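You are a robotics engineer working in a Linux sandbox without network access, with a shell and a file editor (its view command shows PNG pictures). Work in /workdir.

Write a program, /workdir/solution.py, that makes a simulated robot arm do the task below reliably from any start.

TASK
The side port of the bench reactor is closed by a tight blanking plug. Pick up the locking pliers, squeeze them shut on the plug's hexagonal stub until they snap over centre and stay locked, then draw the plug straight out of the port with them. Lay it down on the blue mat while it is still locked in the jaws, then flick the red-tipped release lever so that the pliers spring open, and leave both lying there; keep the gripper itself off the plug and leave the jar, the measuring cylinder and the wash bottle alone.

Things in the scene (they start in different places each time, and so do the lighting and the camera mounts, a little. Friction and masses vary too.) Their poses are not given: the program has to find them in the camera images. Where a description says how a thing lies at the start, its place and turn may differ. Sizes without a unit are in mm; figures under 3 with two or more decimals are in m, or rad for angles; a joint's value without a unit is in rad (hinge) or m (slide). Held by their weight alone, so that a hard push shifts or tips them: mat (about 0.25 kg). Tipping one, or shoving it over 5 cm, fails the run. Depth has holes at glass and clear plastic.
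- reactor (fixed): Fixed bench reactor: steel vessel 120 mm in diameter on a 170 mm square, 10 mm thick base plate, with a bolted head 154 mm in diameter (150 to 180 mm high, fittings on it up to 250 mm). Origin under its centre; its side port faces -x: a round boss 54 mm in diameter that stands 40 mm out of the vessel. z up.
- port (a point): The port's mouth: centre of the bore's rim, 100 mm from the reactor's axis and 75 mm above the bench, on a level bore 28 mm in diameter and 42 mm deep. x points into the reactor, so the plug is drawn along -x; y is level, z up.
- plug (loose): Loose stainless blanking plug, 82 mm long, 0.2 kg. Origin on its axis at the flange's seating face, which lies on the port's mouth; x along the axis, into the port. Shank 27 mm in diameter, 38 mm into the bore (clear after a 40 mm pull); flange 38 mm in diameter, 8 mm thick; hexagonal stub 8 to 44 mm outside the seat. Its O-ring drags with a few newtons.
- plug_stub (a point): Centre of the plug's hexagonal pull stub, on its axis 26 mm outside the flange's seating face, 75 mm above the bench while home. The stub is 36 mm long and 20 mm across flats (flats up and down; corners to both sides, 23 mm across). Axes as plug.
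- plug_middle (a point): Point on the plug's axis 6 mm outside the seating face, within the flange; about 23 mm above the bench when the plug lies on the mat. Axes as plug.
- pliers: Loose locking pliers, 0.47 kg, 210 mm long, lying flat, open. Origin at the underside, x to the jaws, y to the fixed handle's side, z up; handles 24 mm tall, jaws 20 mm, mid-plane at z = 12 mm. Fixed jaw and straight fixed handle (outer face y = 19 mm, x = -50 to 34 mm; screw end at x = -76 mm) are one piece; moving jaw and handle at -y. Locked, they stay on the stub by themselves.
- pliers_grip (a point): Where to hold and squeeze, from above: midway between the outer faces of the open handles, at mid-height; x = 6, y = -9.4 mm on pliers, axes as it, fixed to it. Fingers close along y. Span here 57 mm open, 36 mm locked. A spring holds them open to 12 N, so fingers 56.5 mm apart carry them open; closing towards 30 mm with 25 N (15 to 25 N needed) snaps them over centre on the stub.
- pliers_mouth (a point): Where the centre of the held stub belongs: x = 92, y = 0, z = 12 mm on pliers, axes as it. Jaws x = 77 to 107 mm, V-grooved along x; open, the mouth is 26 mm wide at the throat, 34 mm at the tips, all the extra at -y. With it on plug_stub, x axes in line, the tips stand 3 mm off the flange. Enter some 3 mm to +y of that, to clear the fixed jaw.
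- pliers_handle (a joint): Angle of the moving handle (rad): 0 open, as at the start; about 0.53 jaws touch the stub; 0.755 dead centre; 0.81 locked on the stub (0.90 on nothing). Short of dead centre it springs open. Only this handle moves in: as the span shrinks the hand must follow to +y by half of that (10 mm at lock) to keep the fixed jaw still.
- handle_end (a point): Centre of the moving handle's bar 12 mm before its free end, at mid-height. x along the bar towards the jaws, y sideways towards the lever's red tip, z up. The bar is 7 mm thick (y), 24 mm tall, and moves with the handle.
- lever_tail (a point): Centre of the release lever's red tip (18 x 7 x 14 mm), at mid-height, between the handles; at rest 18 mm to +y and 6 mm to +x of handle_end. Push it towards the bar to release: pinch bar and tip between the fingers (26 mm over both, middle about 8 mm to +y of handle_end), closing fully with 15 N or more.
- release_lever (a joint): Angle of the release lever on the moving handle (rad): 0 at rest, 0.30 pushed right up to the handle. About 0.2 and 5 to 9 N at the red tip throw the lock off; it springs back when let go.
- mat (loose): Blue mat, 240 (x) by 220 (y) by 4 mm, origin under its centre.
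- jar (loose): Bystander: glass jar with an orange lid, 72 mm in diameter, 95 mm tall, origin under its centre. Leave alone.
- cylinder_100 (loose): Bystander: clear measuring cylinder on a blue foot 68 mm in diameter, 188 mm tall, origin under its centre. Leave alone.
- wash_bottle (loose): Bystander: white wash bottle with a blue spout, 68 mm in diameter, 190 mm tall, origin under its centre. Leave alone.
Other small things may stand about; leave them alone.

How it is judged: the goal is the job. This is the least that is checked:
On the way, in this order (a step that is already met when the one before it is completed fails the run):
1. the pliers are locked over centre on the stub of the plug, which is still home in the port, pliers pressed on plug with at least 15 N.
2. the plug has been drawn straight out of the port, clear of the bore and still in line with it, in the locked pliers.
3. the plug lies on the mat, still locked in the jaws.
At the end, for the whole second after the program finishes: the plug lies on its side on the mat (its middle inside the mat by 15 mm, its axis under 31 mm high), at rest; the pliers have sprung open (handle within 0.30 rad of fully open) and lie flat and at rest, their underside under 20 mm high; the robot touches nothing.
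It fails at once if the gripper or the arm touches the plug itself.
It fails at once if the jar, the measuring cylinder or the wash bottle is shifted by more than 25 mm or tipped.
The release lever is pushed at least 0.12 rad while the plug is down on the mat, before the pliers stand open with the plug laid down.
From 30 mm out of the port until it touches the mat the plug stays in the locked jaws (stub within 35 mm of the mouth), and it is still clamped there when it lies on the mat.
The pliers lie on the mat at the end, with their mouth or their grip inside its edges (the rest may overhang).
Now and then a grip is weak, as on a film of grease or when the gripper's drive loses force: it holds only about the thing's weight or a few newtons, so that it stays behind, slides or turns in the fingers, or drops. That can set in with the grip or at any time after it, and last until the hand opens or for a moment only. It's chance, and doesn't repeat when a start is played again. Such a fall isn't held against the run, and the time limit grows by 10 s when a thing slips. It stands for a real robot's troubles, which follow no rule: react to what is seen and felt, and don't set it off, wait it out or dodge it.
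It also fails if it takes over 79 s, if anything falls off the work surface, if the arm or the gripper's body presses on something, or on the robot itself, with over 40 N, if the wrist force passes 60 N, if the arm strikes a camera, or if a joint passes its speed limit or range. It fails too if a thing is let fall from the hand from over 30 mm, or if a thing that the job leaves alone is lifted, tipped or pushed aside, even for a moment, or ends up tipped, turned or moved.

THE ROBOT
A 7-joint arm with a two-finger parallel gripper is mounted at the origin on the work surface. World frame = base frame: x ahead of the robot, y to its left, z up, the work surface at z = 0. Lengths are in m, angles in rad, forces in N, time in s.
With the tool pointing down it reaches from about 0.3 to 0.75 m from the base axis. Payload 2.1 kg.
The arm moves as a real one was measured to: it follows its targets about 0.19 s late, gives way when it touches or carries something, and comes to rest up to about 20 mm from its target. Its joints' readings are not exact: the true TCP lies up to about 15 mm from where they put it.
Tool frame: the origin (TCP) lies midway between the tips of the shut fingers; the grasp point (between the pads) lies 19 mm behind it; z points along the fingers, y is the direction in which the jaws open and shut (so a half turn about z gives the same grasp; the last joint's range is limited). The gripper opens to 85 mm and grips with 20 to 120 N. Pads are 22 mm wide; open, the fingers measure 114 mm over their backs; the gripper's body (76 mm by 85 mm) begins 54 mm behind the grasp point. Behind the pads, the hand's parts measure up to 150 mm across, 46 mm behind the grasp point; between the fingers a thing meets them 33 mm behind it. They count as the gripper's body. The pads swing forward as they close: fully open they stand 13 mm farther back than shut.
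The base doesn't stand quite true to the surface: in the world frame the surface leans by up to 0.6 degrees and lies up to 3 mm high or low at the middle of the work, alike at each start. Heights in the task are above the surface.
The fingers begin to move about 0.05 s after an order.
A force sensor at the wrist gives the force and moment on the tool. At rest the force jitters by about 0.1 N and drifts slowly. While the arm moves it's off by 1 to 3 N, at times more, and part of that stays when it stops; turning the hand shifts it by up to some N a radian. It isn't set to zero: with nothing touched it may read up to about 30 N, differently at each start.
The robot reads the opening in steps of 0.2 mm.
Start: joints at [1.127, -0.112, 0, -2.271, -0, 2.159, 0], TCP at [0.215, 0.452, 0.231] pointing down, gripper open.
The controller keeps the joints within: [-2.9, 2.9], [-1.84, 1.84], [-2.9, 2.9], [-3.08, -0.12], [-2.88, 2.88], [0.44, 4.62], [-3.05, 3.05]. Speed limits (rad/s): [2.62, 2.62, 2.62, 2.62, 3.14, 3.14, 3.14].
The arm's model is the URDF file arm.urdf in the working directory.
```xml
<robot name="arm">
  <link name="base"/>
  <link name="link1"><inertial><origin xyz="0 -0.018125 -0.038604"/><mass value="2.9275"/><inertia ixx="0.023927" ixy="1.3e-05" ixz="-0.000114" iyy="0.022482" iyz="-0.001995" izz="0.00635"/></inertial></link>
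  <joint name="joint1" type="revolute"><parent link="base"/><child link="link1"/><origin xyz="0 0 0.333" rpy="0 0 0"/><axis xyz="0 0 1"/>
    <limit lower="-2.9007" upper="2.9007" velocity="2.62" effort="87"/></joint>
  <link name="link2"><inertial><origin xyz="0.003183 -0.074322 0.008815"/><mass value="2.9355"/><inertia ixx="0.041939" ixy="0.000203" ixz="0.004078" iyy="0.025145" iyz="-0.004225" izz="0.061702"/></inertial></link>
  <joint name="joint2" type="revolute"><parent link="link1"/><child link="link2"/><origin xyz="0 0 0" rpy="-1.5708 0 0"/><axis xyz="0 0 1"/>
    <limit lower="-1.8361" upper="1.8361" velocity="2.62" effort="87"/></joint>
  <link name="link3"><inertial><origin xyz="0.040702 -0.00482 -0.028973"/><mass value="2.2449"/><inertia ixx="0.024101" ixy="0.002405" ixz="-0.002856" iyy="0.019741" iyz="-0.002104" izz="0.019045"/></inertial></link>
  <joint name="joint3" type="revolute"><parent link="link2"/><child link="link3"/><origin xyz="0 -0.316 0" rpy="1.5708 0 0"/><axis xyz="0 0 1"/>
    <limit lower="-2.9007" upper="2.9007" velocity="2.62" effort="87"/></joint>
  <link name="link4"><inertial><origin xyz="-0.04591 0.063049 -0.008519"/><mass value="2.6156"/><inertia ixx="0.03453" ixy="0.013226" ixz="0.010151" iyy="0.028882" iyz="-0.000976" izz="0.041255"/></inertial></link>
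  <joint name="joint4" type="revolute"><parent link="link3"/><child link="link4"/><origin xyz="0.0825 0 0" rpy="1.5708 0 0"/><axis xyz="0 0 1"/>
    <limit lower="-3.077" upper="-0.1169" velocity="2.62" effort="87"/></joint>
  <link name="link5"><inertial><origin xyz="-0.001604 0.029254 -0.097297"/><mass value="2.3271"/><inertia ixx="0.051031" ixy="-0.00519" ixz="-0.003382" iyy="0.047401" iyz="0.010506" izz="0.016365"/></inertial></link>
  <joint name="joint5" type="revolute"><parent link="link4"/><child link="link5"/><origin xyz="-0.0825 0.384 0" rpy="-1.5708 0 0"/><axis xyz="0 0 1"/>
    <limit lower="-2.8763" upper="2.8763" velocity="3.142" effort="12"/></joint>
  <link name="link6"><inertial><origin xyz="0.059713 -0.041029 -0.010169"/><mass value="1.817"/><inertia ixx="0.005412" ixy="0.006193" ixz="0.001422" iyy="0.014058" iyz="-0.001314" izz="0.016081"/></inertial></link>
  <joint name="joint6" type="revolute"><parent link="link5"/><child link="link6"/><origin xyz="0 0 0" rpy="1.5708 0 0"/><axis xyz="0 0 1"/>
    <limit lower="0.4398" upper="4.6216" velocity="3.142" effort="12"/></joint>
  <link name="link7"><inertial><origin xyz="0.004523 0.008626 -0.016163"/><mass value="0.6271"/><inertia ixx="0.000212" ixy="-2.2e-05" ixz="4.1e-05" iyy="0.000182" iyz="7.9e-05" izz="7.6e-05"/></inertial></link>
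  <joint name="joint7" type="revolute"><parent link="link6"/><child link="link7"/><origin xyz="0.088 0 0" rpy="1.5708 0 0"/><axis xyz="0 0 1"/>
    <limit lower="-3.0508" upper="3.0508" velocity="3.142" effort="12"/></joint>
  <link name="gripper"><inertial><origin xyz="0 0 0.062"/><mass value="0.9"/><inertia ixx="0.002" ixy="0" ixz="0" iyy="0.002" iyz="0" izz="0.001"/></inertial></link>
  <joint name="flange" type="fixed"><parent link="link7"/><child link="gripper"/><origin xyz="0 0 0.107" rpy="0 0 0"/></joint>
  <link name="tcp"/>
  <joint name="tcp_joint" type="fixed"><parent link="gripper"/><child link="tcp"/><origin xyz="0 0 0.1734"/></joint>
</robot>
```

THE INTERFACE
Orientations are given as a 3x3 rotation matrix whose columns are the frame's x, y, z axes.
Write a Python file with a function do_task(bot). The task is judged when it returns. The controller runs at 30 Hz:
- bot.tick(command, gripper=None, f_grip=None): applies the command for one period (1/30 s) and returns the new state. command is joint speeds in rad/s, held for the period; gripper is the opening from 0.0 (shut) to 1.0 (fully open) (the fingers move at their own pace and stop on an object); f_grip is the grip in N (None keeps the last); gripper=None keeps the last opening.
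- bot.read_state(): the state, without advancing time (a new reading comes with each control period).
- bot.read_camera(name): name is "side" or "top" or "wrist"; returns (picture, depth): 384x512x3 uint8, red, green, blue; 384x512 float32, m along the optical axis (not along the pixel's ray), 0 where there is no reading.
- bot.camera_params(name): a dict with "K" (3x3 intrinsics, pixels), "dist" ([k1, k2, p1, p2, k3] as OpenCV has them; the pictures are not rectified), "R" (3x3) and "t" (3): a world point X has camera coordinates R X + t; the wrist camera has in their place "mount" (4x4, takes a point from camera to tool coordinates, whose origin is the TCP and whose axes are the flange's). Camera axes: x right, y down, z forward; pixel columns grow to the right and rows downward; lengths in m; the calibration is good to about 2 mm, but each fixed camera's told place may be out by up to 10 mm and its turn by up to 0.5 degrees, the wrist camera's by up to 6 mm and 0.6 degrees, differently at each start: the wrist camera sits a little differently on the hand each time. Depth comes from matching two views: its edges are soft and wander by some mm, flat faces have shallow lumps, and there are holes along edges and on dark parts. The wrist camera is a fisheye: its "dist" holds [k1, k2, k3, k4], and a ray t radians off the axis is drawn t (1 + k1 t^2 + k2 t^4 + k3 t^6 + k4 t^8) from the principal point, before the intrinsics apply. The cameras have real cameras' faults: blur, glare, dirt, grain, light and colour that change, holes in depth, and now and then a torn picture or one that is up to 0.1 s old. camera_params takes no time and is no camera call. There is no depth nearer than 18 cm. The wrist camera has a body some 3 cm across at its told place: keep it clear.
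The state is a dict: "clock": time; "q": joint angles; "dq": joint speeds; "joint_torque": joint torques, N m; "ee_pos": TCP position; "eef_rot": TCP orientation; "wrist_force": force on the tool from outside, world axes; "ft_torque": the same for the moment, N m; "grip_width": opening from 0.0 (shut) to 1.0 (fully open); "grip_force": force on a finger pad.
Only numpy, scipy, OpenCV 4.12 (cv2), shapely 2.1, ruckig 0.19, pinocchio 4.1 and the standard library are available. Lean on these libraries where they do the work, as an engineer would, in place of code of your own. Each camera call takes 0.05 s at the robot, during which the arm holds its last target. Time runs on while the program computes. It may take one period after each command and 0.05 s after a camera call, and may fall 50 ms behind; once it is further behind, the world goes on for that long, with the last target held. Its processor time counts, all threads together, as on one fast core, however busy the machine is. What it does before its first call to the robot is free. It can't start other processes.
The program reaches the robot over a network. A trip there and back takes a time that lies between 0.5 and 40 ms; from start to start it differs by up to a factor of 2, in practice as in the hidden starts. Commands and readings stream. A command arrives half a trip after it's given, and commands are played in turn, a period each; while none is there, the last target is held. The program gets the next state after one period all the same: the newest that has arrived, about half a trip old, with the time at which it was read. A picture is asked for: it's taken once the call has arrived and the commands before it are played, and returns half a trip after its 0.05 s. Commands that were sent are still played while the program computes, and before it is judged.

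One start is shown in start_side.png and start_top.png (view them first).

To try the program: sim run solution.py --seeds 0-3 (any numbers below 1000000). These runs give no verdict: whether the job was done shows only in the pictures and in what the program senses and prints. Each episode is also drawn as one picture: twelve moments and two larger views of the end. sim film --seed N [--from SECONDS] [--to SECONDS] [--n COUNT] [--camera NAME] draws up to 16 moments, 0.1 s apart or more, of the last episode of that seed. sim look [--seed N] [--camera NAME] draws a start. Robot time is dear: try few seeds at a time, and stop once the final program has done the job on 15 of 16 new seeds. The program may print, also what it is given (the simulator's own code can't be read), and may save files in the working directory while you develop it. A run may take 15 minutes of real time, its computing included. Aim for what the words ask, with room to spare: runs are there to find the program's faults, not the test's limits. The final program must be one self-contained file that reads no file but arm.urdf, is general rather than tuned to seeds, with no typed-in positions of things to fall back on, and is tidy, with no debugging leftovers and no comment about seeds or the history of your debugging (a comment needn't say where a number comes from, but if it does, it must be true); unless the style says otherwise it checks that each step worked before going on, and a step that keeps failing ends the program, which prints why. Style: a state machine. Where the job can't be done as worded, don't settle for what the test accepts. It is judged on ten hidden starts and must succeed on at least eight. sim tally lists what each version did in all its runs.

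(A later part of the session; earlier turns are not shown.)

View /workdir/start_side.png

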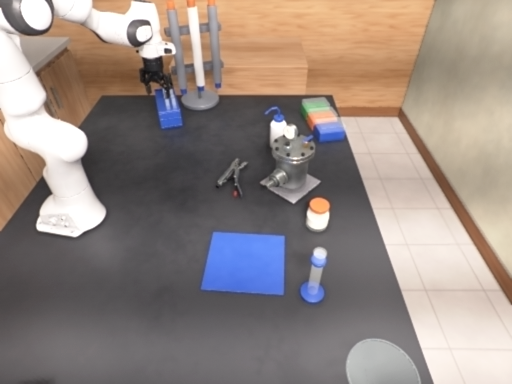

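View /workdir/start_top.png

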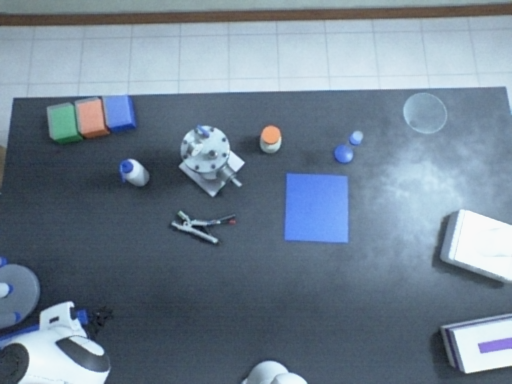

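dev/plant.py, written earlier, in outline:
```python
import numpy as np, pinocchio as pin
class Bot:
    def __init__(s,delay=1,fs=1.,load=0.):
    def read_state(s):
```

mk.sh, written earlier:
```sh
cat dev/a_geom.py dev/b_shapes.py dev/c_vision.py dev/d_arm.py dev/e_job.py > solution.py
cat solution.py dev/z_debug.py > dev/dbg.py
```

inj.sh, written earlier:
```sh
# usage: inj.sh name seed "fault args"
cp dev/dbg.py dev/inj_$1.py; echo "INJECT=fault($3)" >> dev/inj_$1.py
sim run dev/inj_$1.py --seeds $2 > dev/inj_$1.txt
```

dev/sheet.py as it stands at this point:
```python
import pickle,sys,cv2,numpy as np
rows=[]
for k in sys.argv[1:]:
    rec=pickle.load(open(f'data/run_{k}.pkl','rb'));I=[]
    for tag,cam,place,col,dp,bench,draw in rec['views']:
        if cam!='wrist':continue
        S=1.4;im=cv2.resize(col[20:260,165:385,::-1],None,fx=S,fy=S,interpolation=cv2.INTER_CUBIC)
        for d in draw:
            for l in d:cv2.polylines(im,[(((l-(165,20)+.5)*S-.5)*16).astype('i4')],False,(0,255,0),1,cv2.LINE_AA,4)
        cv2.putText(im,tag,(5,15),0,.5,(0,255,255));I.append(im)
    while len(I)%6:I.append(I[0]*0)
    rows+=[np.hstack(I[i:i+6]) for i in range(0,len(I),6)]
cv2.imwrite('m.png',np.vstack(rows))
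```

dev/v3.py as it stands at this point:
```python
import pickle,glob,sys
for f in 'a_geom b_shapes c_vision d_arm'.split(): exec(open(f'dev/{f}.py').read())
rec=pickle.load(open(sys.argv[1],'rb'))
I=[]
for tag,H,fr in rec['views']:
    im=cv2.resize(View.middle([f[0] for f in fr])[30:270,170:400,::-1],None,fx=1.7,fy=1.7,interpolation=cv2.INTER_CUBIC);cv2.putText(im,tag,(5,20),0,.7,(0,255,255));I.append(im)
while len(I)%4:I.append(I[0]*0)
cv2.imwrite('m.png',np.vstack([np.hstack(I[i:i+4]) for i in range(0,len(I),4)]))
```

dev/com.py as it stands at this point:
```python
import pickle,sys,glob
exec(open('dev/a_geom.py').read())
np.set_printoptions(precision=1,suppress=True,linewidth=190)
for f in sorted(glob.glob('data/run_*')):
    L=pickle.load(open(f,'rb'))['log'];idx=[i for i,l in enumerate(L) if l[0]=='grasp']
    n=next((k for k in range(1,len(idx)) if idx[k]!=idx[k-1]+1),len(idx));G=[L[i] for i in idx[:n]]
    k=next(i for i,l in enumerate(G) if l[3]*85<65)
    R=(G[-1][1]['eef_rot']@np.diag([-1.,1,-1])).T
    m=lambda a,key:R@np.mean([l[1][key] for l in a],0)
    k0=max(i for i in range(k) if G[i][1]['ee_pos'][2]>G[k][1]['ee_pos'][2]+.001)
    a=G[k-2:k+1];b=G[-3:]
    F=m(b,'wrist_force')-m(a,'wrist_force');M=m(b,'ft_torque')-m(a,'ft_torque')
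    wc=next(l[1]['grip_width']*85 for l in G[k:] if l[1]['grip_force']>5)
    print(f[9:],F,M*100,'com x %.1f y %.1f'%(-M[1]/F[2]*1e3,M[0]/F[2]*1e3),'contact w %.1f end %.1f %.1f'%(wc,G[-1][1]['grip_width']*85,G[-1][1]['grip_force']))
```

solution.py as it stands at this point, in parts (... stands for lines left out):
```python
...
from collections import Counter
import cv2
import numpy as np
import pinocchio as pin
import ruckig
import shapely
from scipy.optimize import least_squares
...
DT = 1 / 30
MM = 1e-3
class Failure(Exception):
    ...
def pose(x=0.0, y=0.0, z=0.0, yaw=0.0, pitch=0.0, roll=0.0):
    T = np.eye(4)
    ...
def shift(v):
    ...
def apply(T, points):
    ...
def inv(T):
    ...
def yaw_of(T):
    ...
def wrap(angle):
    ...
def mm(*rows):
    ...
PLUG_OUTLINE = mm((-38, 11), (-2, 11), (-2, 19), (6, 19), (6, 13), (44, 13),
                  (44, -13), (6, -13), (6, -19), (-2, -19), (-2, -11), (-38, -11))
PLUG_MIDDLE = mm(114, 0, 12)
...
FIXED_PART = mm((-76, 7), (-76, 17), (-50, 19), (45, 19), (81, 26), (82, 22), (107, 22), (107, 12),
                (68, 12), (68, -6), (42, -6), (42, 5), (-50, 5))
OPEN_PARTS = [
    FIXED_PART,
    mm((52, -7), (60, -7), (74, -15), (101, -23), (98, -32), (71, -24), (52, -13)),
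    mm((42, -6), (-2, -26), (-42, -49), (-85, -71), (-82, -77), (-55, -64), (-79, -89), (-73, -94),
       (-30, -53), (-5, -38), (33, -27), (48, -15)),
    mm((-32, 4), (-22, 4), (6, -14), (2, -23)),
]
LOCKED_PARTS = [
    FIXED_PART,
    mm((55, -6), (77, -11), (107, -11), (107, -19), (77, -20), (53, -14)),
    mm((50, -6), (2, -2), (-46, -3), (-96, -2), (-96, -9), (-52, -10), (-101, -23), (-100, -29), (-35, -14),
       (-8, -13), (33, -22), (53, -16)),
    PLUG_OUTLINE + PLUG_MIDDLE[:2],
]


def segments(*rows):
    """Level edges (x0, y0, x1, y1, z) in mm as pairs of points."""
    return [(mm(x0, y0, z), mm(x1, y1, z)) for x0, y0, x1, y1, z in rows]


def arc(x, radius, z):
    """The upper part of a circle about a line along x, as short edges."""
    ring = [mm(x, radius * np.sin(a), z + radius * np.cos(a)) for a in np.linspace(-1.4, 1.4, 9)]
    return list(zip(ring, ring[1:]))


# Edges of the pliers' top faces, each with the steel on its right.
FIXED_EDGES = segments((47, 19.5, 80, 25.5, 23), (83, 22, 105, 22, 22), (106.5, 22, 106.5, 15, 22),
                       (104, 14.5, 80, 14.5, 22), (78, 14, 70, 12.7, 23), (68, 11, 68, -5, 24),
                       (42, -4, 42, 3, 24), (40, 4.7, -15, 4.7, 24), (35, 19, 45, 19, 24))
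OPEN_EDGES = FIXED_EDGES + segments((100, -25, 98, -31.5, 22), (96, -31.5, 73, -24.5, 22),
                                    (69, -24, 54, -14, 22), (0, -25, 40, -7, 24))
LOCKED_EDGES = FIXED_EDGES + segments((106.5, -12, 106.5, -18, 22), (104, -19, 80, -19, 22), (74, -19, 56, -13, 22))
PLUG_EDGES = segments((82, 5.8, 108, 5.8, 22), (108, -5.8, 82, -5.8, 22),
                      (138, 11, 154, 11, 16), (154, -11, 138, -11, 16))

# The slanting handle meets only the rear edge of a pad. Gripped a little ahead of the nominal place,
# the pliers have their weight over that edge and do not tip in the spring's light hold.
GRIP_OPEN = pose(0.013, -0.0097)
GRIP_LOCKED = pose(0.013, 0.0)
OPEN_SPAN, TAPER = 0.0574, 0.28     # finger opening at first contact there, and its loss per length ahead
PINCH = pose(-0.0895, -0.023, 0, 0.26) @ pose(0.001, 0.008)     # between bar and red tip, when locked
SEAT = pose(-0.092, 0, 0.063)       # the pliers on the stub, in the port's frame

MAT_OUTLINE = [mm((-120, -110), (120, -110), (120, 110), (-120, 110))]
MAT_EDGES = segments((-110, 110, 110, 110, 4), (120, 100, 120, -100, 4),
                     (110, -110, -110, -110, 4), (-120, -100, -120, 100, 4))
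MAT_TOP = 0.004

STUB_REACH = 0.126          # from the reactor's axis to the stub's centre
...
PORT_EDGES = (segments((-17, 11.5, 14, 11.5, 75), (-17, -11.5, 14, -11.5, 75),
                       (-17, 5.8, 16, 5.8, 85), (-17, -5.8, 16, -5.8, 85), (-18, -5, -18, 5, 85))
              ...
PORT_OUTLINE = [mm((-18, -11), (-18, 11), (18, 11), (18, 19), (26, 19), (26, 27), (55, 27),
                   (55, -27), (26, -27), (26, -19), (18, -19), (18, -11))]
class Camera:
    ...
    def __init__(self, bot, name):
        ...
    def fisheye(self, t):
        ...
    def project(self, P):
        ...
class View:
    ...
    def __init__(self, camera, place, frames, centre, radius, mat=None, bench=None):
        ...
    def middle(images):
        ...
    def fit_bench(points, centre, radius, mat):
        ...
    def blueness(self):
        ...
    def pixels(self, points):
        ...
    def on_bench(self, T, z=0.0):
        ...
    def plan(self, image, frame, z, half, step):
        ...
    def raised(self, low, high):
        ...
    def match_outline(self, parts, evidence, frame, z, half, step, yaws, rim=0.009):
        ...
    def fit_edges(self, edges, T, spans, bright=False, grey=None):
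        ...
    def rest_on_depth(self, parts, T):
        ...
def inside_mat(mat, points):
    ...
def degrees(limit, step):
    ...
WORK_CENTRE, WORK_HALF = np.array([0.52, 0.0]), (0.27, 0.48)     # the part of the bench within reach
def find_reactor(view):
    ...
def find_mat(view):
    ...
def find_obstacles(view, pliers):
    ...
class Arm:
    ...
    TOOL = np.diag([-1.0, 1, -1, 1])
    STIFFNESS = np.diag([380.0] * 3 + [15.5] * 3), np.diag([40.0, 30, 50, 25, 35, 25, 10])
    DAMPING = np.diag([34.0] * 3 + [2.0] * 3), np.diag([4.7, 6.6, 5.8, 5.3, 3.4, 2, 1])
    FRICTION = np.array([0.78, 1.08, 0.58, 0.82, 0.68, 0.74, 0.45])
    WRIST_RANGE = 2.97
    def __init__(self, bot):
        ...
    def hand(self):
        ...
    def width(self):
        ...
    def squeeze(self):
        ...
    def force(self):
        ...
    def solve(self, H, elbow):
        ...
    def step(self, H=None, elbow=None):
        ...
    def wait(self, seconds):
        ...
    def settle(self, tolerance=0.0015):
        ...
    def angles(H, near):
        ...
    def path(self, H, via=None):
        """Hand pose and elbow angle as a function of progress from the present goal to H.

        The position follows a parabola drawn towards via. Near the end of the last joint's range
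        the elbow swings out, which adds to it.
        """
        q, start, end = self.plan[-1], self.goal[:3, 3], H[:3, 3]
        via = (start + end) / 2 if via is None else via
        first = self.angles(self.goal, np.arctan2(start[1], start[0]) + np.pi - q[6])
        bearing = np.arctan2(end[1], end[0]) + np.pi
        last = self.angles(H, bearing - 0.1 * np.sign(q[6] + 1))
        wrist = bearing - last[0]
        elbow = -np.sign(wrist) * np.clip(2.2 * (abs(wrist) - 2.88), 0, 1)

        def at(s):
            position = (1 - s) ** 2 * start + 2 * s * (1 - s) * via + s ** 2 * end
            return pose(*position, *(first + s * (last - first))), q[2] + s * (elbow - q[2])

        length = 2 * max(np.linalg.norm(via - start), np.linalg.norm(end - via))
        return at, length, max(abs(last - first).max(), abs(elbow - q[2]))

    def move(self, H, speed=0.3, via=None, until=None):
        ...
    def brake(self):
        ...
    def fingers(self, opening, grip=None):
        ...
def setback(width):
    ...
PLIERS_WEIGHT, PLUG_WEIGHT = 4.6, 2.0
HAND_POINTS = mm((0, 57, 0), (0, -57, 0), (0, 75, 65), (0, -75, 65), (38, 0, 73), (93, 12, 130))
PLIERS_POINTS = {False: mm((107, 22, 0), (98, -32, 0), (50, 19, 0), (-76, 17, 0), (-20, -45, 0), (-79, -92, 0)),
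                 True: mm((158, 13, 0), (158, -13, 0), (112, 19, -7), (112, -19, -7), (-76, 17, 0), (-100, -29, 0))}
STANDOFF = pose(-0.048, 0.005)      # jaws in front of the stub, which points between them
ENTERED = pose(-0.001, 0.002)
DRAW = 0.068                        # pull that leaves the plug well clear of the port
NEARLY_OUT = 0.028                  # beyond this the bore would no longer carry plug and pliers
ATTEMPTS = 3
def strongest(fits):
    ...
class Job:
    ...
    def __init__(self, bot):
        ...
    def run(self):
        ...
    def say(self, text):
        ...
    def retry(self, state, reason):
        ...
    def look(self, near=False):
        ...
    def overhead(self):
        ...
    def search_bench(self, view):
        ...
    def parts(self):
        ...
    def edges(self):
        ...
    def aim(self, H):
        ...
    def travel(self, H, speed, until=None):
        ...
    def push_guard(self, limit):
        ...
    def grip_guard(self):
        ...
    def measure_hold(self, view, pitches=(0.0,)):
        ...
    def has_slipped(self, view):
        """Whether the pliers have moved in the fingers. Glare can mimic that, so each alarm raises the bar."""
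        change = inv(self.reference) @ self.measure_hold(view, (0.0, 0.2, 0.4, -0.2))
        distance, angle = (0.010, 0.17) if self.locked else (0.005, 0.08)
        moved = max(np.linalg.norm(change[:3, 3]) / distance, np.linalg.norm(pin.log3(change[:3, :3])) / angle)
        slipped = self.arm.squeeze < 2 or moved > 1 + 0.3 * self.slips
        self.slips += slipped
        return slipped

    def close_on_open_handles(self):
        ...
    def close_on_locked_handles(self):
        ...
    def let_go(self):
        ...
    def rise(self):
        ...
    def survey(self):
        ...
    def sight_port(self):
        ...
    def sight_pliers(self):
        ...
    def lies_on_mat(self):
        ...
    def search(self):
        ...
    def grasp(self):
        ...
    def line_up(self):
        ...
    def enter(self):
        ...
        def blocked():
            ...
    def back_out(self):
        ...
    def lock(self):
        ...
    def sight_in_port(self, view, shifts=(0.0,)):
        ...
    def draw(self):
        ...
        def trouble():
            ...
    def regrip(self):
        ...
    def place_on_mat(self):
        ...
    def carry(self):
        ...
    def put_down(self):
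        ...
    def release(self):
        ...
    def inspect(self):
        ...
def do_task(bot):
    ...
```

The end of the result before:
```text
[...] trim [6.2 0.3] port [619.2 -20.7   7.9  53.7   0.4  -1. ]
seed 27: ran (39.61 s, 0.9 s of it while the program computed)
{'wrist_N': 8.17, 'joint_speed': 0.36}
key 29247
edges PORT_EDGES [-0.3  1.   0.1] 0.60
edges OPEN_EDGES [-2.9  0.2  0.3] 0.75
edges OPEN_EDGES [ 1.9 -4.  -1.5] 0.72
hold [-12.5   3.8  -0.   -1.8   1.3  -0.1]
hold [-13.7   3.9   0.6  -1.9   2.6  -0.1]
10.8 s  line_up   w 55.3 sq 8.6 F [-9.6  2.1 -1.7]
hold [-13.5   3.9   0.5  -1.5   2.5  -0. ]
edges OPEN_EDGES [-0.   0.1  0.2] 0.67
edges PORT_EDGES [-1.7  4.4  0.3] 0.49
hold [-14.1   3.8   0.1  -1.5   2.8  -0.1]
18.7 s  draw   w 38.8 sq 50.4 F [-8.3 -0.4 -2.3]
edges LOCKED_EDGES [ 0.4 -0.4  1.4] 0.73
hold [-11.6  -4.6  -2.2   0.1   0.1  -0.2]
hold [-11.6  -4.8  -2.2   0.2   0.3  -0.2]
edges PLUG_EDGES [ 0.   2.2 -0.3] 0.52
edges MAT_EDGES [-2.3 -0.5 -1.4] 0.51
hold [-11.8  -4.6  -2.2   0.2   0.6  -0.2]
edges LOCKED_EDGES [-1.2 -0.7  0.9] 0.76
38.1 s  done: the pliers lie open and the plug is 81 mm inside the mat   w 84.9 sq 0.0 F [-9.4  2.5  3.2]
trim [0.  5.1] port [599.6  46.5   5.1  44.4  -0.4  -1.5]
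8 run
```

```bash
cd /workdir; cat > dev/zoom.py <<'E'
import pickle,sys,cv2,numpy as np
rows=[]
for k in sys.argv[1:]:
    rec=pickle.load(open(f'data/run_{k}.pkl','rb'));I=[]
    for tag,cam,place,col,dp,bench,draw in [v for v in rec['views'] if v[0].split()[0] in('grasp','line_up','enter')][:6]:
        S=3;im=cv2.resize(col[95:250,215:315,::-1],None,fx=S,fy=S,interpolation=cv2.INTER_CUBIC)
        for d in draw:
            for l in d:cv2.polylines(im,[(((l-(215,95)+.5)*S-.5)*16).astype('i4')],False,(0,255,0),1,cv2.LINE_AA,4)
        cv2.putText(im,tag,(5,15),0,.5,(0,255,255));I.append(im)
    while len(I)%6:I.append(I[0]*0)
    rows+=[np.hstack(I)]
cv2.imwrite('m.png',np.vstack(rows))
E
python3 dev/zoom.py 9866 51884 75851
```

View /workdir/m.png

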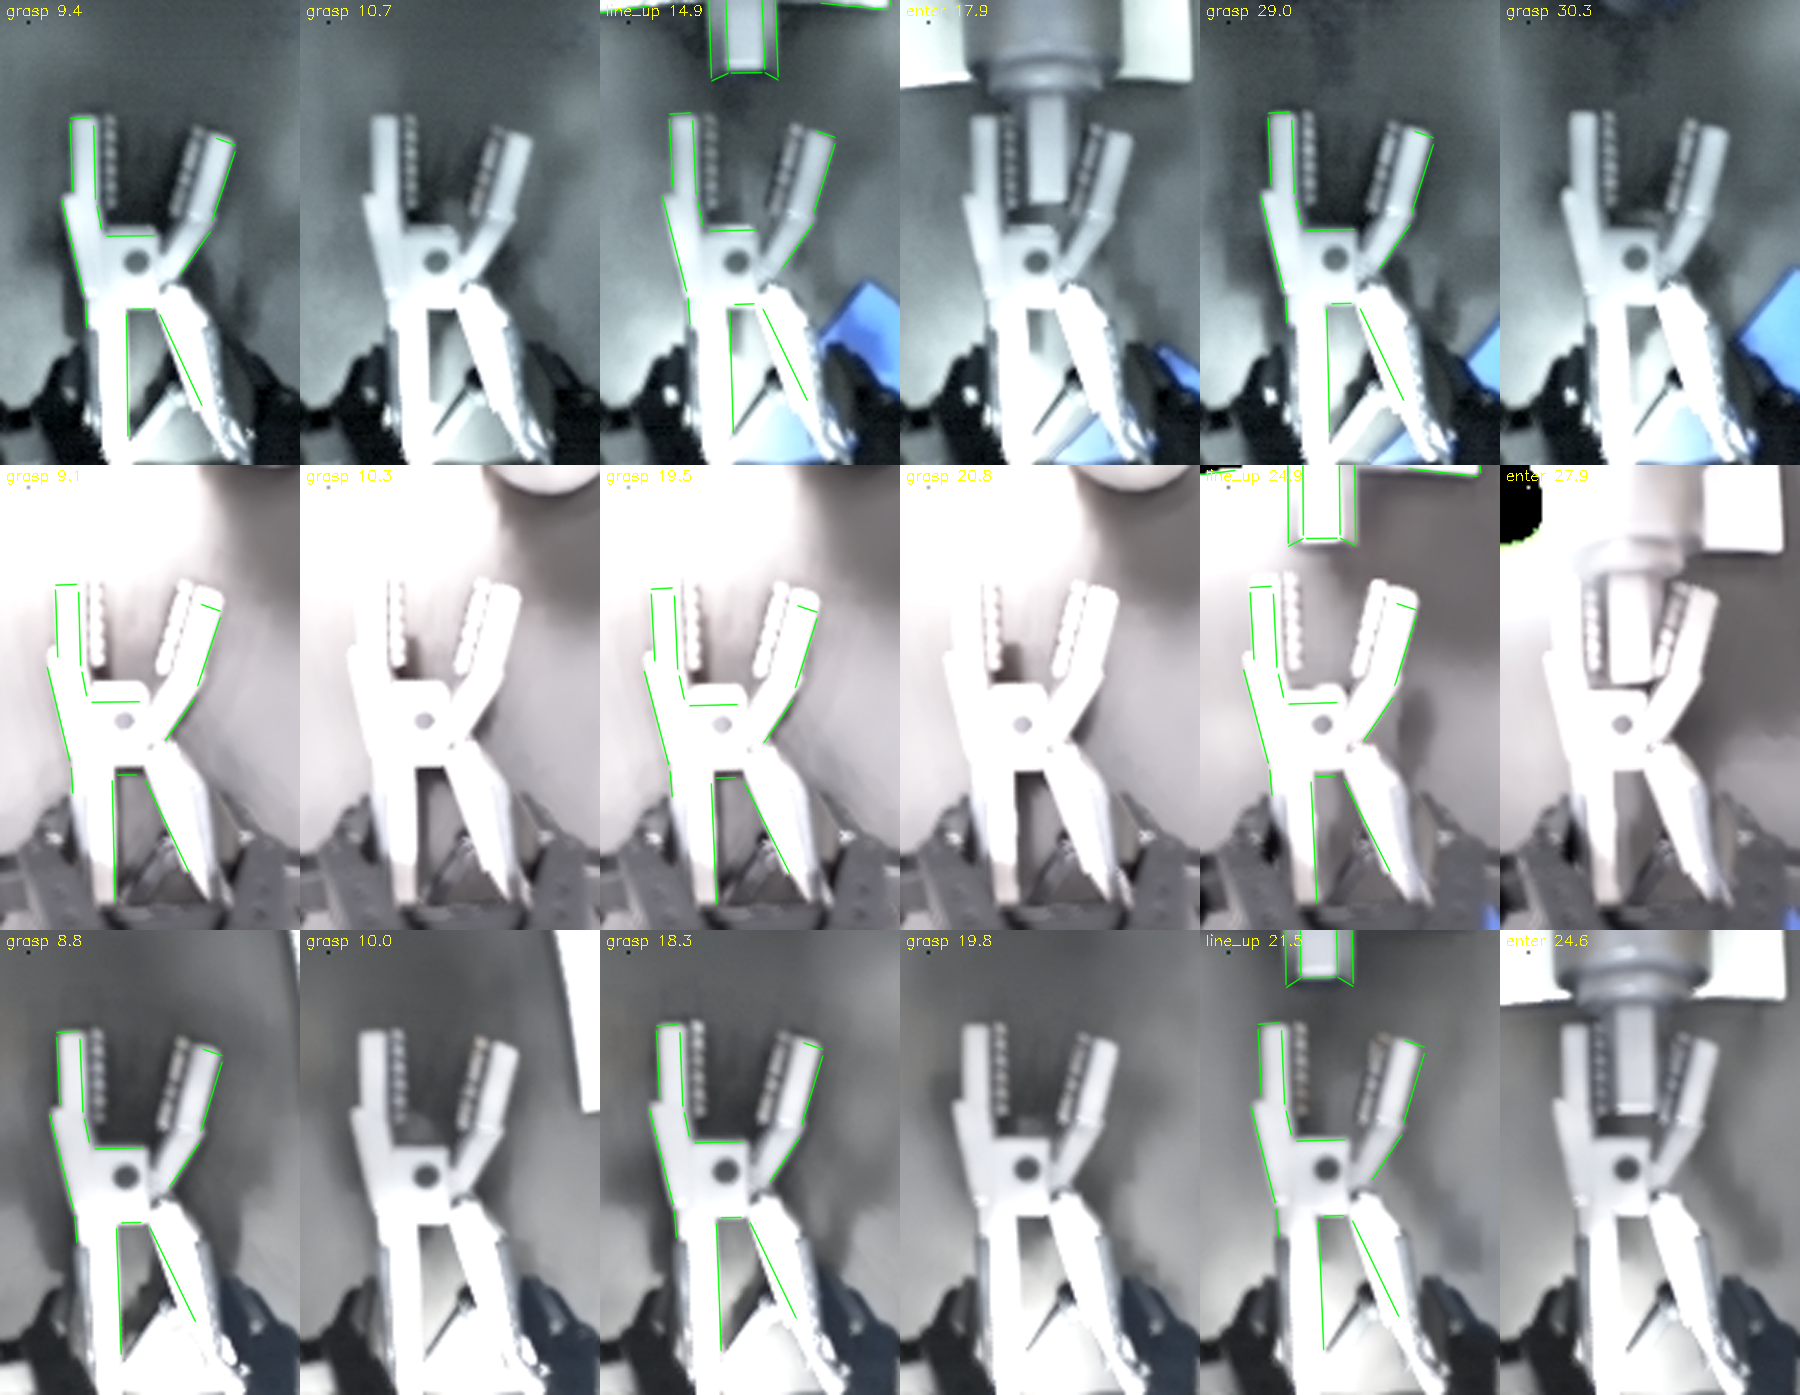

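```bash
cd /workdir; cat > dev/t_hold.py <<'E'
import pickle,glob
for f in 'a_geom b_shapes c_vision'.split(): exec(open(f'dev/{f}.py').read())
np.set_printoptions(precision=1,suppress=True,linewidth=190)
def desc(T):
    r=pin.rpy.matrixToRpy(T[:3,:3]);return np.r_[T[:3,3]*1e3,np.degrees(r[::-1])]
class B:
    def __init__(s,d):s.d=d
    def camera_params(s,n):return s.d[n]
def riv(n,r=4.2):
    p=[mm(58+r*np.cos(a),r*np.sin(a),24) for a in np.linspace(0,2*np.pi,n+1)];return list(zip(p,p[1:]))
runs=[]
for f in sorted(glob.glob('data/run_*')):
    r=pickle.load(open(f,'rb'));c=Camera(B(r['params']),'wrist');G=[]
    for tag,cam,place,col,dp,bench,draw in r['views']:
        st=tag.split()[0]
        if st in('grasp','line_up','enter'):
            v=View(c,c.mount*[[-1],[1],[-1],[1]],[(col,dp)]*3,None,None,None,bench)
            if st=='grasp' and draw: G=[v] if len(draw[0])==len(OPEN_EDGES) else [];runs.append((f[9:-4],G))
            elif G:G.append(v)
def ev(E,spans,verbose=False):
    R=[]
    for k,G in runs:
        if len(G)<2:continue
        h=max((G[0].fit_edges(E,pose(x,.008,0),dict(x=.006,y=.008,yaw=.06),True) for x in(-.008,-.014)),key=lambda a:a[1])[0]
        F=[max((v.fit_edges(E,h@pose(pitch=p),spans,True) for p in (0,.2,.4,-.2)),key=lambda a:a[1])[0] for v in G]
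        M=mm(92,0,12);d=np.array([apply(f,M)-apply(F[0],M) for f in F[1:]])*1e3
        R+=list(d)
        if verbose:print(k,desc(h)[[0,1,3]],'ref dz %.1f'%((apply(F[0],M)-apply(h,M))[2]*1e3),d[:,2],abs(d[:,:2]).max().round(1))
    R=np.array(R);print(len(E),list(spans),'rms',np.sqrt((R**2).mean(0)),'max',abs(R).max(0))
A=dict(x=.008,y=.004,yaw=.04,pitch=.12);Bb=dict(x=.008,pitch=.12);C=dict(x=.008,y=.002,pitch=.12)
for E in (OPEN_EDGES,OPEN_EDGES+riv(16),OPEN_EDGES+riv(32),FIXED_EDGES+riv(24)):
    for sp in (A,Bb,C):ev(E,sp)
ev(OPEN_EDGES+riv(24),Bb,True)
E
time python3 dev/t_hold.py
```

```text
13 ['x', 'y', 'yaw', 'pitch'] rms [0.8 0.5 2.4] max [2.6 1.1 6.6]
13 ['x', 'pitch'] rms [1.3 0.  3. ] max [ 5.3  0.1 11.5]
13 ['x', 'y', 'pitch'] rms [1.3 0.3 2.6] max [4.6 0.9 8.7]
29 ['x', 'y', 'yaw', 'pitch'] rms [0.8 0.5 2.5] max [3.9 1.4 8.6]
29 ['x', 'pitch'] rms [0.8 0.  2.5] max [ 3.4  0.  10.4]
29 ['x', 'y', 'pitch'] rms [0.9 0.2 2.2] max [3.4 0.8 7.8]
45 ['x', 'y', 'yaw', 'pitch'] rms [0.9 0.5 2.6] max [ 3.5  1.3 10.6]
45 ['x', 'pitch'] rms [0.8 0.  2.3] max [2.7 0.1 8.9]
45 ['x', 'y', 'pitch'] rms [0.9 0.2 2.3] max [ 3.8  1.  11.4]
33 ['x', 'y', 'yaw', 'pitch'] rms [2.5 0.8 4.4] max [17.7  4.6 23.6]
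33 ['x', 'pitch'] rms [1.1 0.  4. ] max [ 6.5  0.2 21.5]
33 ['x', 'y', 'pitch'] rms [1.9 0.3 4.3] max [12.6  1.3 23.7]
10072 [-15.7   5.4  -0.4] ref dz -0.3 [-1.8 -1.8 -6.8] 3.1
135744 [-12.3   7.6  -1.3] ref dz -2.4 [-2.4  1.8  1.3] 0.8
15656 [-4.   7.6 -0.1] ref dz -1.4 [-1.1 -1.1 -1.1] 0.0
17784 [-4.1 10.1  0.2] ref dz -5.2 [1.9 2.2 0.6] 1.4
20193 [-12.1   7.3  -1.4] ref dz -2.5 [0.1 0.4 0.1] 0.3
29247 [-12.6   4.1  -1.7] ref dz -3.5 [-1.  -0.2 -3. ] 1.4
33849 [-18.1   8.7  -0.1] ref dz -0.3 [ 0.  -3.3 -3.3] 1.0
34248 [-5.4  8.3  0.6] ref dz -3.0 [-0.8  0.2  2.5] 0.8
43657 [-11.3  11.4  -0.6] ref dz -0.0 [-0.3 -3.1 -3. ] 0.7
4696 [-4.   8.6 -0.2] ref dz -2.9 [ 0.6  0.5 -1.8] 0.8
51884 [-9.7 11.9  0.3] ref dz 1.3 [-0.9] 0.0
51884 [-11.2  11.5   1.1] ref dz 2.1 [-2.   1.9  2.2] 2.0
63484 [-6.9  5.4  0.1] ref dz -3.8 [ 0.2  0.3 -0.6] 0.5
75851 [-5.3  9.4  1.5] ref dz -2.3 [-0.7] 0.0
75851 [-3.3  9.4  1.4] ref dz -0.2 [-5.6 -8.9 -5.6] 2.3
8988 [-14.2   7.7  -0.8] ref dz 0.8 [-1.8  0.3 -0.1] 0.8
90957 [-6.4  7.8  0.3] ref dz -4.0 [-1.9 -1.7 -1.7] 0.5
9116 [-5.9 12.3  0. ] ref dz -1.0 [-0.6 -1.3 -1.3] 0.1
92958 [-7.2  6.1 -1.5] ref dz -0.4 [ 0.  -0.3 -0.3] 0.2
92958 [-6.2  6.5 -0.7] ref dz 0.7 [-1.3 -1.3 -0.8] 0.2
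9866 [-11.1   6.4   0.7] ref dz -0.8 [0.2 0.2 0.2] 0.6
9866 [-9.2  9.3 -1.1] ref dz -1.0 [-3.9 -3.9 -3.9] 1.0
37 ['x', 'pitch'] rms [0.8 0.  2.4] max [3.1 0.1 8.9]

real	2m12.546s
user	7m22.192s
sys	0m4.953s
```

```bash
cd /workdir; python3 - <<'E'
def rep(s,a,b):
    assert s.count(a)==1,(s.count(a),a);return s.replace(a,b)
s=open('dev/b_shapes.py').read()
s=rep(s,'''def arc(x, radius, z):
    """The upper part of a circle about a line along x, as short edges."""
    ring = [mm(x, radius * np.sin(a), z + radius * np.cos(a)) for a in np.linspace(-1.4, 1.4, 9)]
    return list(zip(ring, ring[1:]))
''','''def chain(points):
    return list(zip(points, points[1:]))


def arc(x, radius, z):
    """The upper part of a circle about a line along x, as short edges."""
    return chain([mm(x, radius * np.sin(a), z + radius * np.cos(a)) for a in np.linspace(-1.4, 1.4, 9)])
''')
s=rep(s,'''FIXED_EDGES = segments((47, 19.5, 80, 25.5, 23), (83, 22, 105, 22, 22), (106.5, 22, 106.5, 15, 22),
                       (104, 14.5, 80, 14.5, 22), (78, 14, 70, 12.7, 23), (68, 11, 68, -5, 24),
                       (42, -4, 42, 3, 24), (40, 4.7, -15, 4.7, 24), (35, 19, 45, 19, 24))''','''RIVET = chain([mm(58 + 4.2 * np.cos(a), 4.2 * np.sin(a), 24) for a in np.linspace(0, 2 * np.pi, 21)])
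FIXED_EDGES = RIVET + segments((47, 19.5, 80, 25.5, 23), (83, 22, 105, 22, 22), (106.5, 22, 106.5, 15, 22),
                               (104, 14.5, 80, 14.5, 22), (78, 14, 70, 12.7, 23), (68, 11, 68, -5, 24),
                               (42, -4, 42, 3, 24), (40, 4.7, -15, 4.7, 24), (35, 19, 45, 19, 24))''')
s=rep(s,"SEAT = pose(","MOUTH = mm(92, 0, 12)\nSEAT = pose(")
open('dev/b_shapes.py','w').write(s)
s=open('dev/e_job.py').read()
a=s.index("        change = inv(self.reference)");b=s.index("        self.slips += slipped")
s=s[:a]+'''        moved = np.linalg.norm(apply(self.measure_hold(view, (0.0, 0.2, 0.4, -0.2)) - self.reference, MOUTH))
        slipped = self.arm.squeeze < 2 or moved > (0.016 if self.locked else 0.012) + 0.002 * self.slips
'''+s[b:]
open('dev/e_job.py','w').write(s)
s=open('dev/d_arm.py').read()
s=rep(s,"bearing - 0.1 * np.sign(q[6] + 1)","bearing - 0.4 * np.sign(q[6] + 1)")
open('dev/d_arm.py','w').write(s)
E
sh dev/mk.sh
cat > dev/t_reach.py <<'E'
import sys;sys.path.insert(0,'dev')
from plant import Bot
exec(open('solution.py').read())
np.set_printoptions(precision=2,suppress=True)
for x,y,yaw in [(.42,.33,22),(.42,.2,15),(.55,.33,20),(.45,.25,110)]:
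    a=Arm(Bot());a.move(pose(.53,0,.19,.7),.45)
    for H in (pose(x-.03,y-.02,.125,np.radians(yaw)),pose(x,y,0,np.radians(yaw)),pose(x,y,.035,np.radians(yaw)),pose(.5,0,.063,.6)):
        a.move(H,.3);a.settle();print(x,y,yaw,a.state['q'],'yaw err %.2f'%yaw_of(inv(H)@a.hand))
E
python3 dev/t_reach.py
sh dev/inj.sh e 24 "'carry',.9,'drop',.4";  sh dev/inj.sh f 20 "'release',2.6,'weak',2.2,1.5"; sh dev/inj.sh g 12 "'draw',2.75,'drop',.4"; cat dev/inj_[efg].txt | grep -v "hold \|printed"| cut -c1-120 | sed 's/^ *//; s/peaks.*: {/{/'
```

```text
0.42 0.33 22 [ 1.67  0.1  -1.   -2.38  0.12  2.43  2.97] yaw err 0.37
0.42 0.33 22 [ 1.7   0.77 -1.   -2.19  1.02  2.38  2.75] yaw err 0.00
0.42 0.33 22 [ 1.69  0.62 -1.   -2.23  0.82  2.41  2.87] yaw err -0.00
0.42 0.33 22 [ 0.    0.19 -0.   -2.4   0.    2.6   2.54] yaw err -0.00
0.42 0.2 15 [ 1.36 -0.22 -0.95 -2.6  -0.28  2.45  2.97] yaw err 0.55
0.42 0.2 15 [ 1.54  0.57 -0.98 -2.43  0.95  2.56  2.67] yaw err -0.00
0.42 0.2 15 [ 1.5   0.36 -0.98 -2.49  0.62  2.61  2.88] yaw err -0.00
0.42 0.2 15 [ 0.    0.19 -0.   -2.4   0.    2.59  2.54] yaw err -0.01
0.55 0.33 20 [ 1.44  0.57 -0.99 -1.96  0.59  2.2   2.95] yaw err 0.00
0.55 0.33 20 [ 1.4   1.02 -1.   -1.78  1.04  2.17  2.75] yaw err -0.00
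0.55 0.33 20 [ 1.4   0.92 -1.   -1.8   0.93  2.16  2.79] yaw err -0.00
0.55 0.33 20 [-0.    0.19  0.   -2.4   0.    2.59  2.54] yaw err 0.00
0.45 0.25 110 [ 0.5   0.   -0.   -2.45  0.    2.45  1.72] yaw err 0.00
0.45 0.25 110 [ 0.51  0.38 -0.   -2.34  0.    2.72  1.73] yaw err -0.00
0.45 0.25 110 [ 0.51  0.29 -0.   -2.35  0.    2.64  1.73] yaw err 0.00
0.45 0.25 110 [ 0.    0.19  0.   -2.4   0.    2.59  2.55] yaw err -0.00
seed 24: ran (48.53 s, 1.24 s of it while the program computed)
{'wrist_N': 7.62, 'joint_speed': 0.34}
key 51884
0.0 s  survey   w 84.9 sq 0.0 F [-2.  -2.3  4.2]
0.0 s  sight_port   w 84.9 sq 0.0 F [-2.  -2.3  4.2]
outline [  1.5 -19.5   0. ] 0.55
edges PORT_EDGES [ 0.3 -0.4 -1. ] 0.52
3.6 s  sight_pliers   w 84.9 sq 0.0 F [ 3.  -3.7  4.1]
outline [7.5 0.  2. ] 0.71
rest [-1.1  0.2  0. ]
edges OPEN_EDGES [-3.9 -0.1 -0.2] 0.39
5.4 s  grasp   w 84.9 sq 0.0 F [ 3.  -3.2  4.1]
edges OPEN_EDGES [ 2.   1.1 -0.3] 0.47
10.4 s  line_up   w 55.7 sq 8.8 F [ 3.  -3.2 -0.7]
edges OPEN_EDGES [ 1.3  0.2 -0.2] 0.50
edges PORT_EDGES [ 1.1  2.5 -0.3] 0.50
14.5 s  enter   w 55.7 sq 8.8 F [ 3.2 -3.5 -0.4]
17.6 s  lock   w 55.7 sq 8.8 F [ 3.  -3.9 -0.7]
19.1 s  draw   w 38.8 sq 51.3 F [ 4.2 -6.  -1.3]
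edges LOCKED_EDGES [ 2.  -1.4  2. ] 0.57
edges PLUG_EDGES [ 0.  -1.8  0.7] 0.31
22.9 s  carry   w 38.3 sq 61.2 F [ 3.2 -3.5 -2.5]
>>> fault drop 23.85
24.1 s  the grip gave way on the way to the mat   w 50.4 sq 0.0 F [ 3.3 -4.3  3.6]
24.1 s  put_down   w 50.4 sq 0.0 F [ 3.3 -4.3  3.6]
>>> fault ends 24.2833
26.1 s  sight_pliers   w 50.1 sq 0.0 F [ 3.1 -3.8  4.7]
outline [-6.  0.  0.] 0.66
outline [0. 0. 2.] 0.74
rest [ 4.  -0.5  0. ]
edges LOCKED_EDGES [ 1.7  0.4 -1.1] 0.49
27.4 s  grasp   w 84.9 sq 0.0 F [ 3.2 -3.6  4.1]
edges LOCKED_EDGES [1.  0.1 0. ] 0.54
31.8 s  carry   w 39.7 sq 60.0 F [ 3.1 -3.4 -3. ]
edges MAT_EDGES [  2.1 -10.8   4.6] 0.29
34.6 s  put_down   w 39.7 sq 60.0 F [ 2.9 -3.9 -2.9]
38.0 s  sight_pliers   w 59.6 sq 0.0 F [ 3.3 -3.7  4.5]
outline [-3.  0.  0.] 0.73
outline [0. 0. 2.] 0.73
rest [ 5.4 -1.6  0. ]
edges LOCKED_EDGES [ 1.7 -0.8 -1.6] 0.48
39.4 s  release   w 84.9 sq 0.0 F [ 3.3 -3.7  4.2]
45.6 s  inspect   w 49.9 sq 0.0 F [ 3.6 -2.8  4.3]
outline [  6.  28. -20.] 0.68
outline [  6.  28. -20.] 0.34
outline [0. 0. 0.] 0.62
47.1 s  done: the pliers lie open and the plug is 84 mm inside the mat   w 84.9 sq 0.0 F [ 3.4 -3.6  4. ]
trim [ 0.  -3.1] port [625.2  32.6   3.3  48.7  -0.2  -1. ]
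seed 24 drawn, picture: /workdir/pics/film_37_24.png
1 run
seed 20: ran (47.72 s, 1.17 s of it while the program computed)
{'wrist_N': 8.07, 'joint_speed': 0.33}
key 9866
0.0 s  survey   w 84.9 sq 0.0 F [10.6 -2.2  2.2]
0.0 s  sight_port   w 84.9 sq 0.0 F [10.6 -2.2  2.2]
outline [ 4.5 -6.   0. ] 0.55
edges PORT_EDGES [ 0.1  0.1 -1.5] 0.65
3.8 s  sight_pliers   w 84.9 sq 0.0 F [ 12.  -15.    2.4]
outline [12.  0.  0.] 0.73
rest [-1.2  0.4  0. ]
edges OPEN_EDGES [-0.1  1.2 -1.3] 0.79
5.8 s  grasp   w 84.9 sq 0.0 F [ 12.9 -14.8   2.6]
edges OPEN_EDGES [ 1.4 -2.2  1.8] 0.69
10.7 s  line_up   w 56.5 sq 8.6 F [ 12.9 -15.2  -2.5]
edges OPEN_EDGES [ 0.4 -1.4  0.9] 0.56
edges PORT_EDGES [0.1 2.5 1.1] 0.62
14.8 s  enter   w 56.5 sq 8.6 F [ 11.6 -14.9  -2.5]
17.9 s  lock   w 56.5 sq 8.6 F [ 11.6 -14.9  -2.4]
19.4 s  draw   w 37.7 sq 50.5 F [ 12.6 -17.4  -2.5]
edges LOCKED_EDGES [1.2 0.6 1.7] 0.69
edges PLUG_EDGES [ 0.   2.2 -0.5] 0.61
23.4 s  carry   w 37.0 sq 61.0 F [ 11.7 -15.   -5.1]
edges MAT_EDGES [-3.7  3.8  1.8] 0.50
26.4 s  put_down   w 37.0 sq 61.0 F [ 11.5 -15.2  -5.4]
29.2 s  sight_pliers   w 57.0 sq 0.0 F [ 11.3 -14.7   2.5]
outline [-3.  3.  0.] 0.73
outline [-0.  0.  0.] 0.75
rest [ 5.3 -1.7  0. ]
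edges LOCKED_EDGES [-1.9 -1.4  0.4] 0.74
30.6 s  release   w 84.9 sq 0.0 F [ 12.  -14.8   2. ]
>>> fault weak 33.2083
>>> fault ends 35.4417
35.8 s  inspect   w 49.1 sq 0.0 F [ 13.8 -14.6   2.6]
outline [-0.  0.  0.] 0.36
outline [-2.  0.  0.] 0.65
37.4 s  the pliers did not spring open   w 84.9 sq 0.0 F [ 12.1 -14.9   2. ]
37.4 s  sight_pliers   w 84.9 sq 0.0 F [ 12.1 -14.9   2. ]
outline [3. 3. 0.] 0.69
outline [-1.5 -1.5  0. ] 0.74
rest [ 5.2 -1.8 -0. ]
edges LOCKED_EDGES [-0.6 -0.9 -0.1] 0.74
38.6 s  release   w 84.9 sq 0.0 F [ 12.1 -15.    2.3]
44.7 s  inspect   w 49.7 sq 0.0 F [ 13.6 -14.5   2.5]
outline [  6.  32. -20.] 0.72
outline [  4.  32. -20.] 0.37
outline [ 4. -2.  0.] 0.67
46.3 s  done: the pliers lie open and the plug is 82 mm inside the mat   w 84.9 sq 0.0 F [ 12.  -15.1   2.1]
trim [0.  3.1] port [603.7  -2.    8.   49.6   0.4  -1. ]
seed 20 drawn, picture: /workdir/pics/film_38_20.png
1 run
seed 12: ran (46.87 s, 1.15 s of it while the program computed)
{'wrist_N': 11.39, 'joint_speed': 0.37}
key 81969
0.0 s  survey   w 84.9 sq 0.0 F [ 3.7 12.4 -3.2]
0.0 s  sight_port   w 84.9 sq 0.0 F [ 3.7 12.4 -3.2]
outline [  4.5 -12.   -2. ] 0.56
edges PORT_EDGES [-0.6 -0.8  1.7] 0.69
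3.6 s  sight_pliers   w 84.9 sq 0.0 F [ 6.8 12.5 -3.2]
outline [4.5 3.  0. ] 0.73
rest [-1.3  0.2  0. ]
edges OPEN_EDGES [-0.3  1.1 -0.3] 0.82
5.2 s  grasp   w 84.9 sq 0.0 F [ 6.9 13.5 -3.1]
edges OPEN_EDGES [ 1.7 -1.  -0.5] 0.75
10.2 s  line_up   w 55.7 sq 9.3 F [ 6.9 13.3 -7.9]
edges OPEN_EDGES [ 0.3 -0.1 -0. ] 0.72
edges PORT_EDGES [-1.9  2.   0.7] 0.65
12.5 s  enter   w 55.7 sq 9.3 F [ 6.8 12.5 -7.7]
15.5 s  lock   w 55.7 sq 9.3 F [ 6.9 12.3 -7.7]
17.0 s  draw   w 38.3 sq 50.5 F [ 7.1  9.8 -8.2]
edges LOCKED_EDGES [ 1.8 -0.9  1.9] 0.73
>>> fault drop 19.7583
>>> fault ends 20.1583
21.6 s  the pliers slipped as the plug came out   w 30.1 sq 0.0 F [ 6.9 12.6 -2.8]
21.6 s  put_down   w 30.1 sq 0.0 F [ 6.9 12.6 -2.8]
23.6 s  sight_pliers   w 50.1 sq 0.0 F [ 7.  12.6 -2.6]
outline [9. 6. 0.] 0.72
outline [ 1.5 -1.5  0. ] 0.75
rest [ 1.4 -1.7 -0. ]
edges LOCKED_EDGES [-0.7 -0.5 -0.2] 0.80
25.4 s  grasp   w 84.9 sq 0.0 F [ 6.9 12.6 -3. ]
edges LOCKED_EDGES [ 0.4  0.8 -0.5] 0.76
29.8 s  carry   w 38.8 sq 59.7 F [ 6.9 12.5 -9.7]
edges MAT_EDGES [ 4.7 -7.3  1.4] 0.54
33.2 s  put_down   w 38.8 sq 59.6 F [  7.   12.5 -10.1]
36.3 s  sight_pliers   w 58.8 sq 0.0 F [ 7.1 12.9 -2.4]
outline [0. 0. 0.] 0.74
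outline [-1.5 -1.5  0. ] 0.74
rest [ 5.3 -1.9  0. ]
edges LOCKED_EDGES [-0.7  0.   0.3] 0.79
37.7 s  release   w 84.9 sq 0.0 F [ 7.1 12.4 -2.9]
43.9 s  inspect   w 49.7 sq 0.0 F [ 6.9 12.9 -2.5]
outline [  8.  30. -20.] 0.69
outline [  6.  30. -20.] 0.35
outline [ 0. -2.  0.] 0.64
45.4 s  done: the pliers lie open and the plug is 81 mm inside the mat   w 84.9 sq 0.0 F [ 6.9 12.3 -2.8]
trim [0.  1.2] port [575.8 140.1  10.2  40.4  -0.4  -0.7]
seed 12 drawn, picture: /workdir/pics/film_39_12.png
1 run
```

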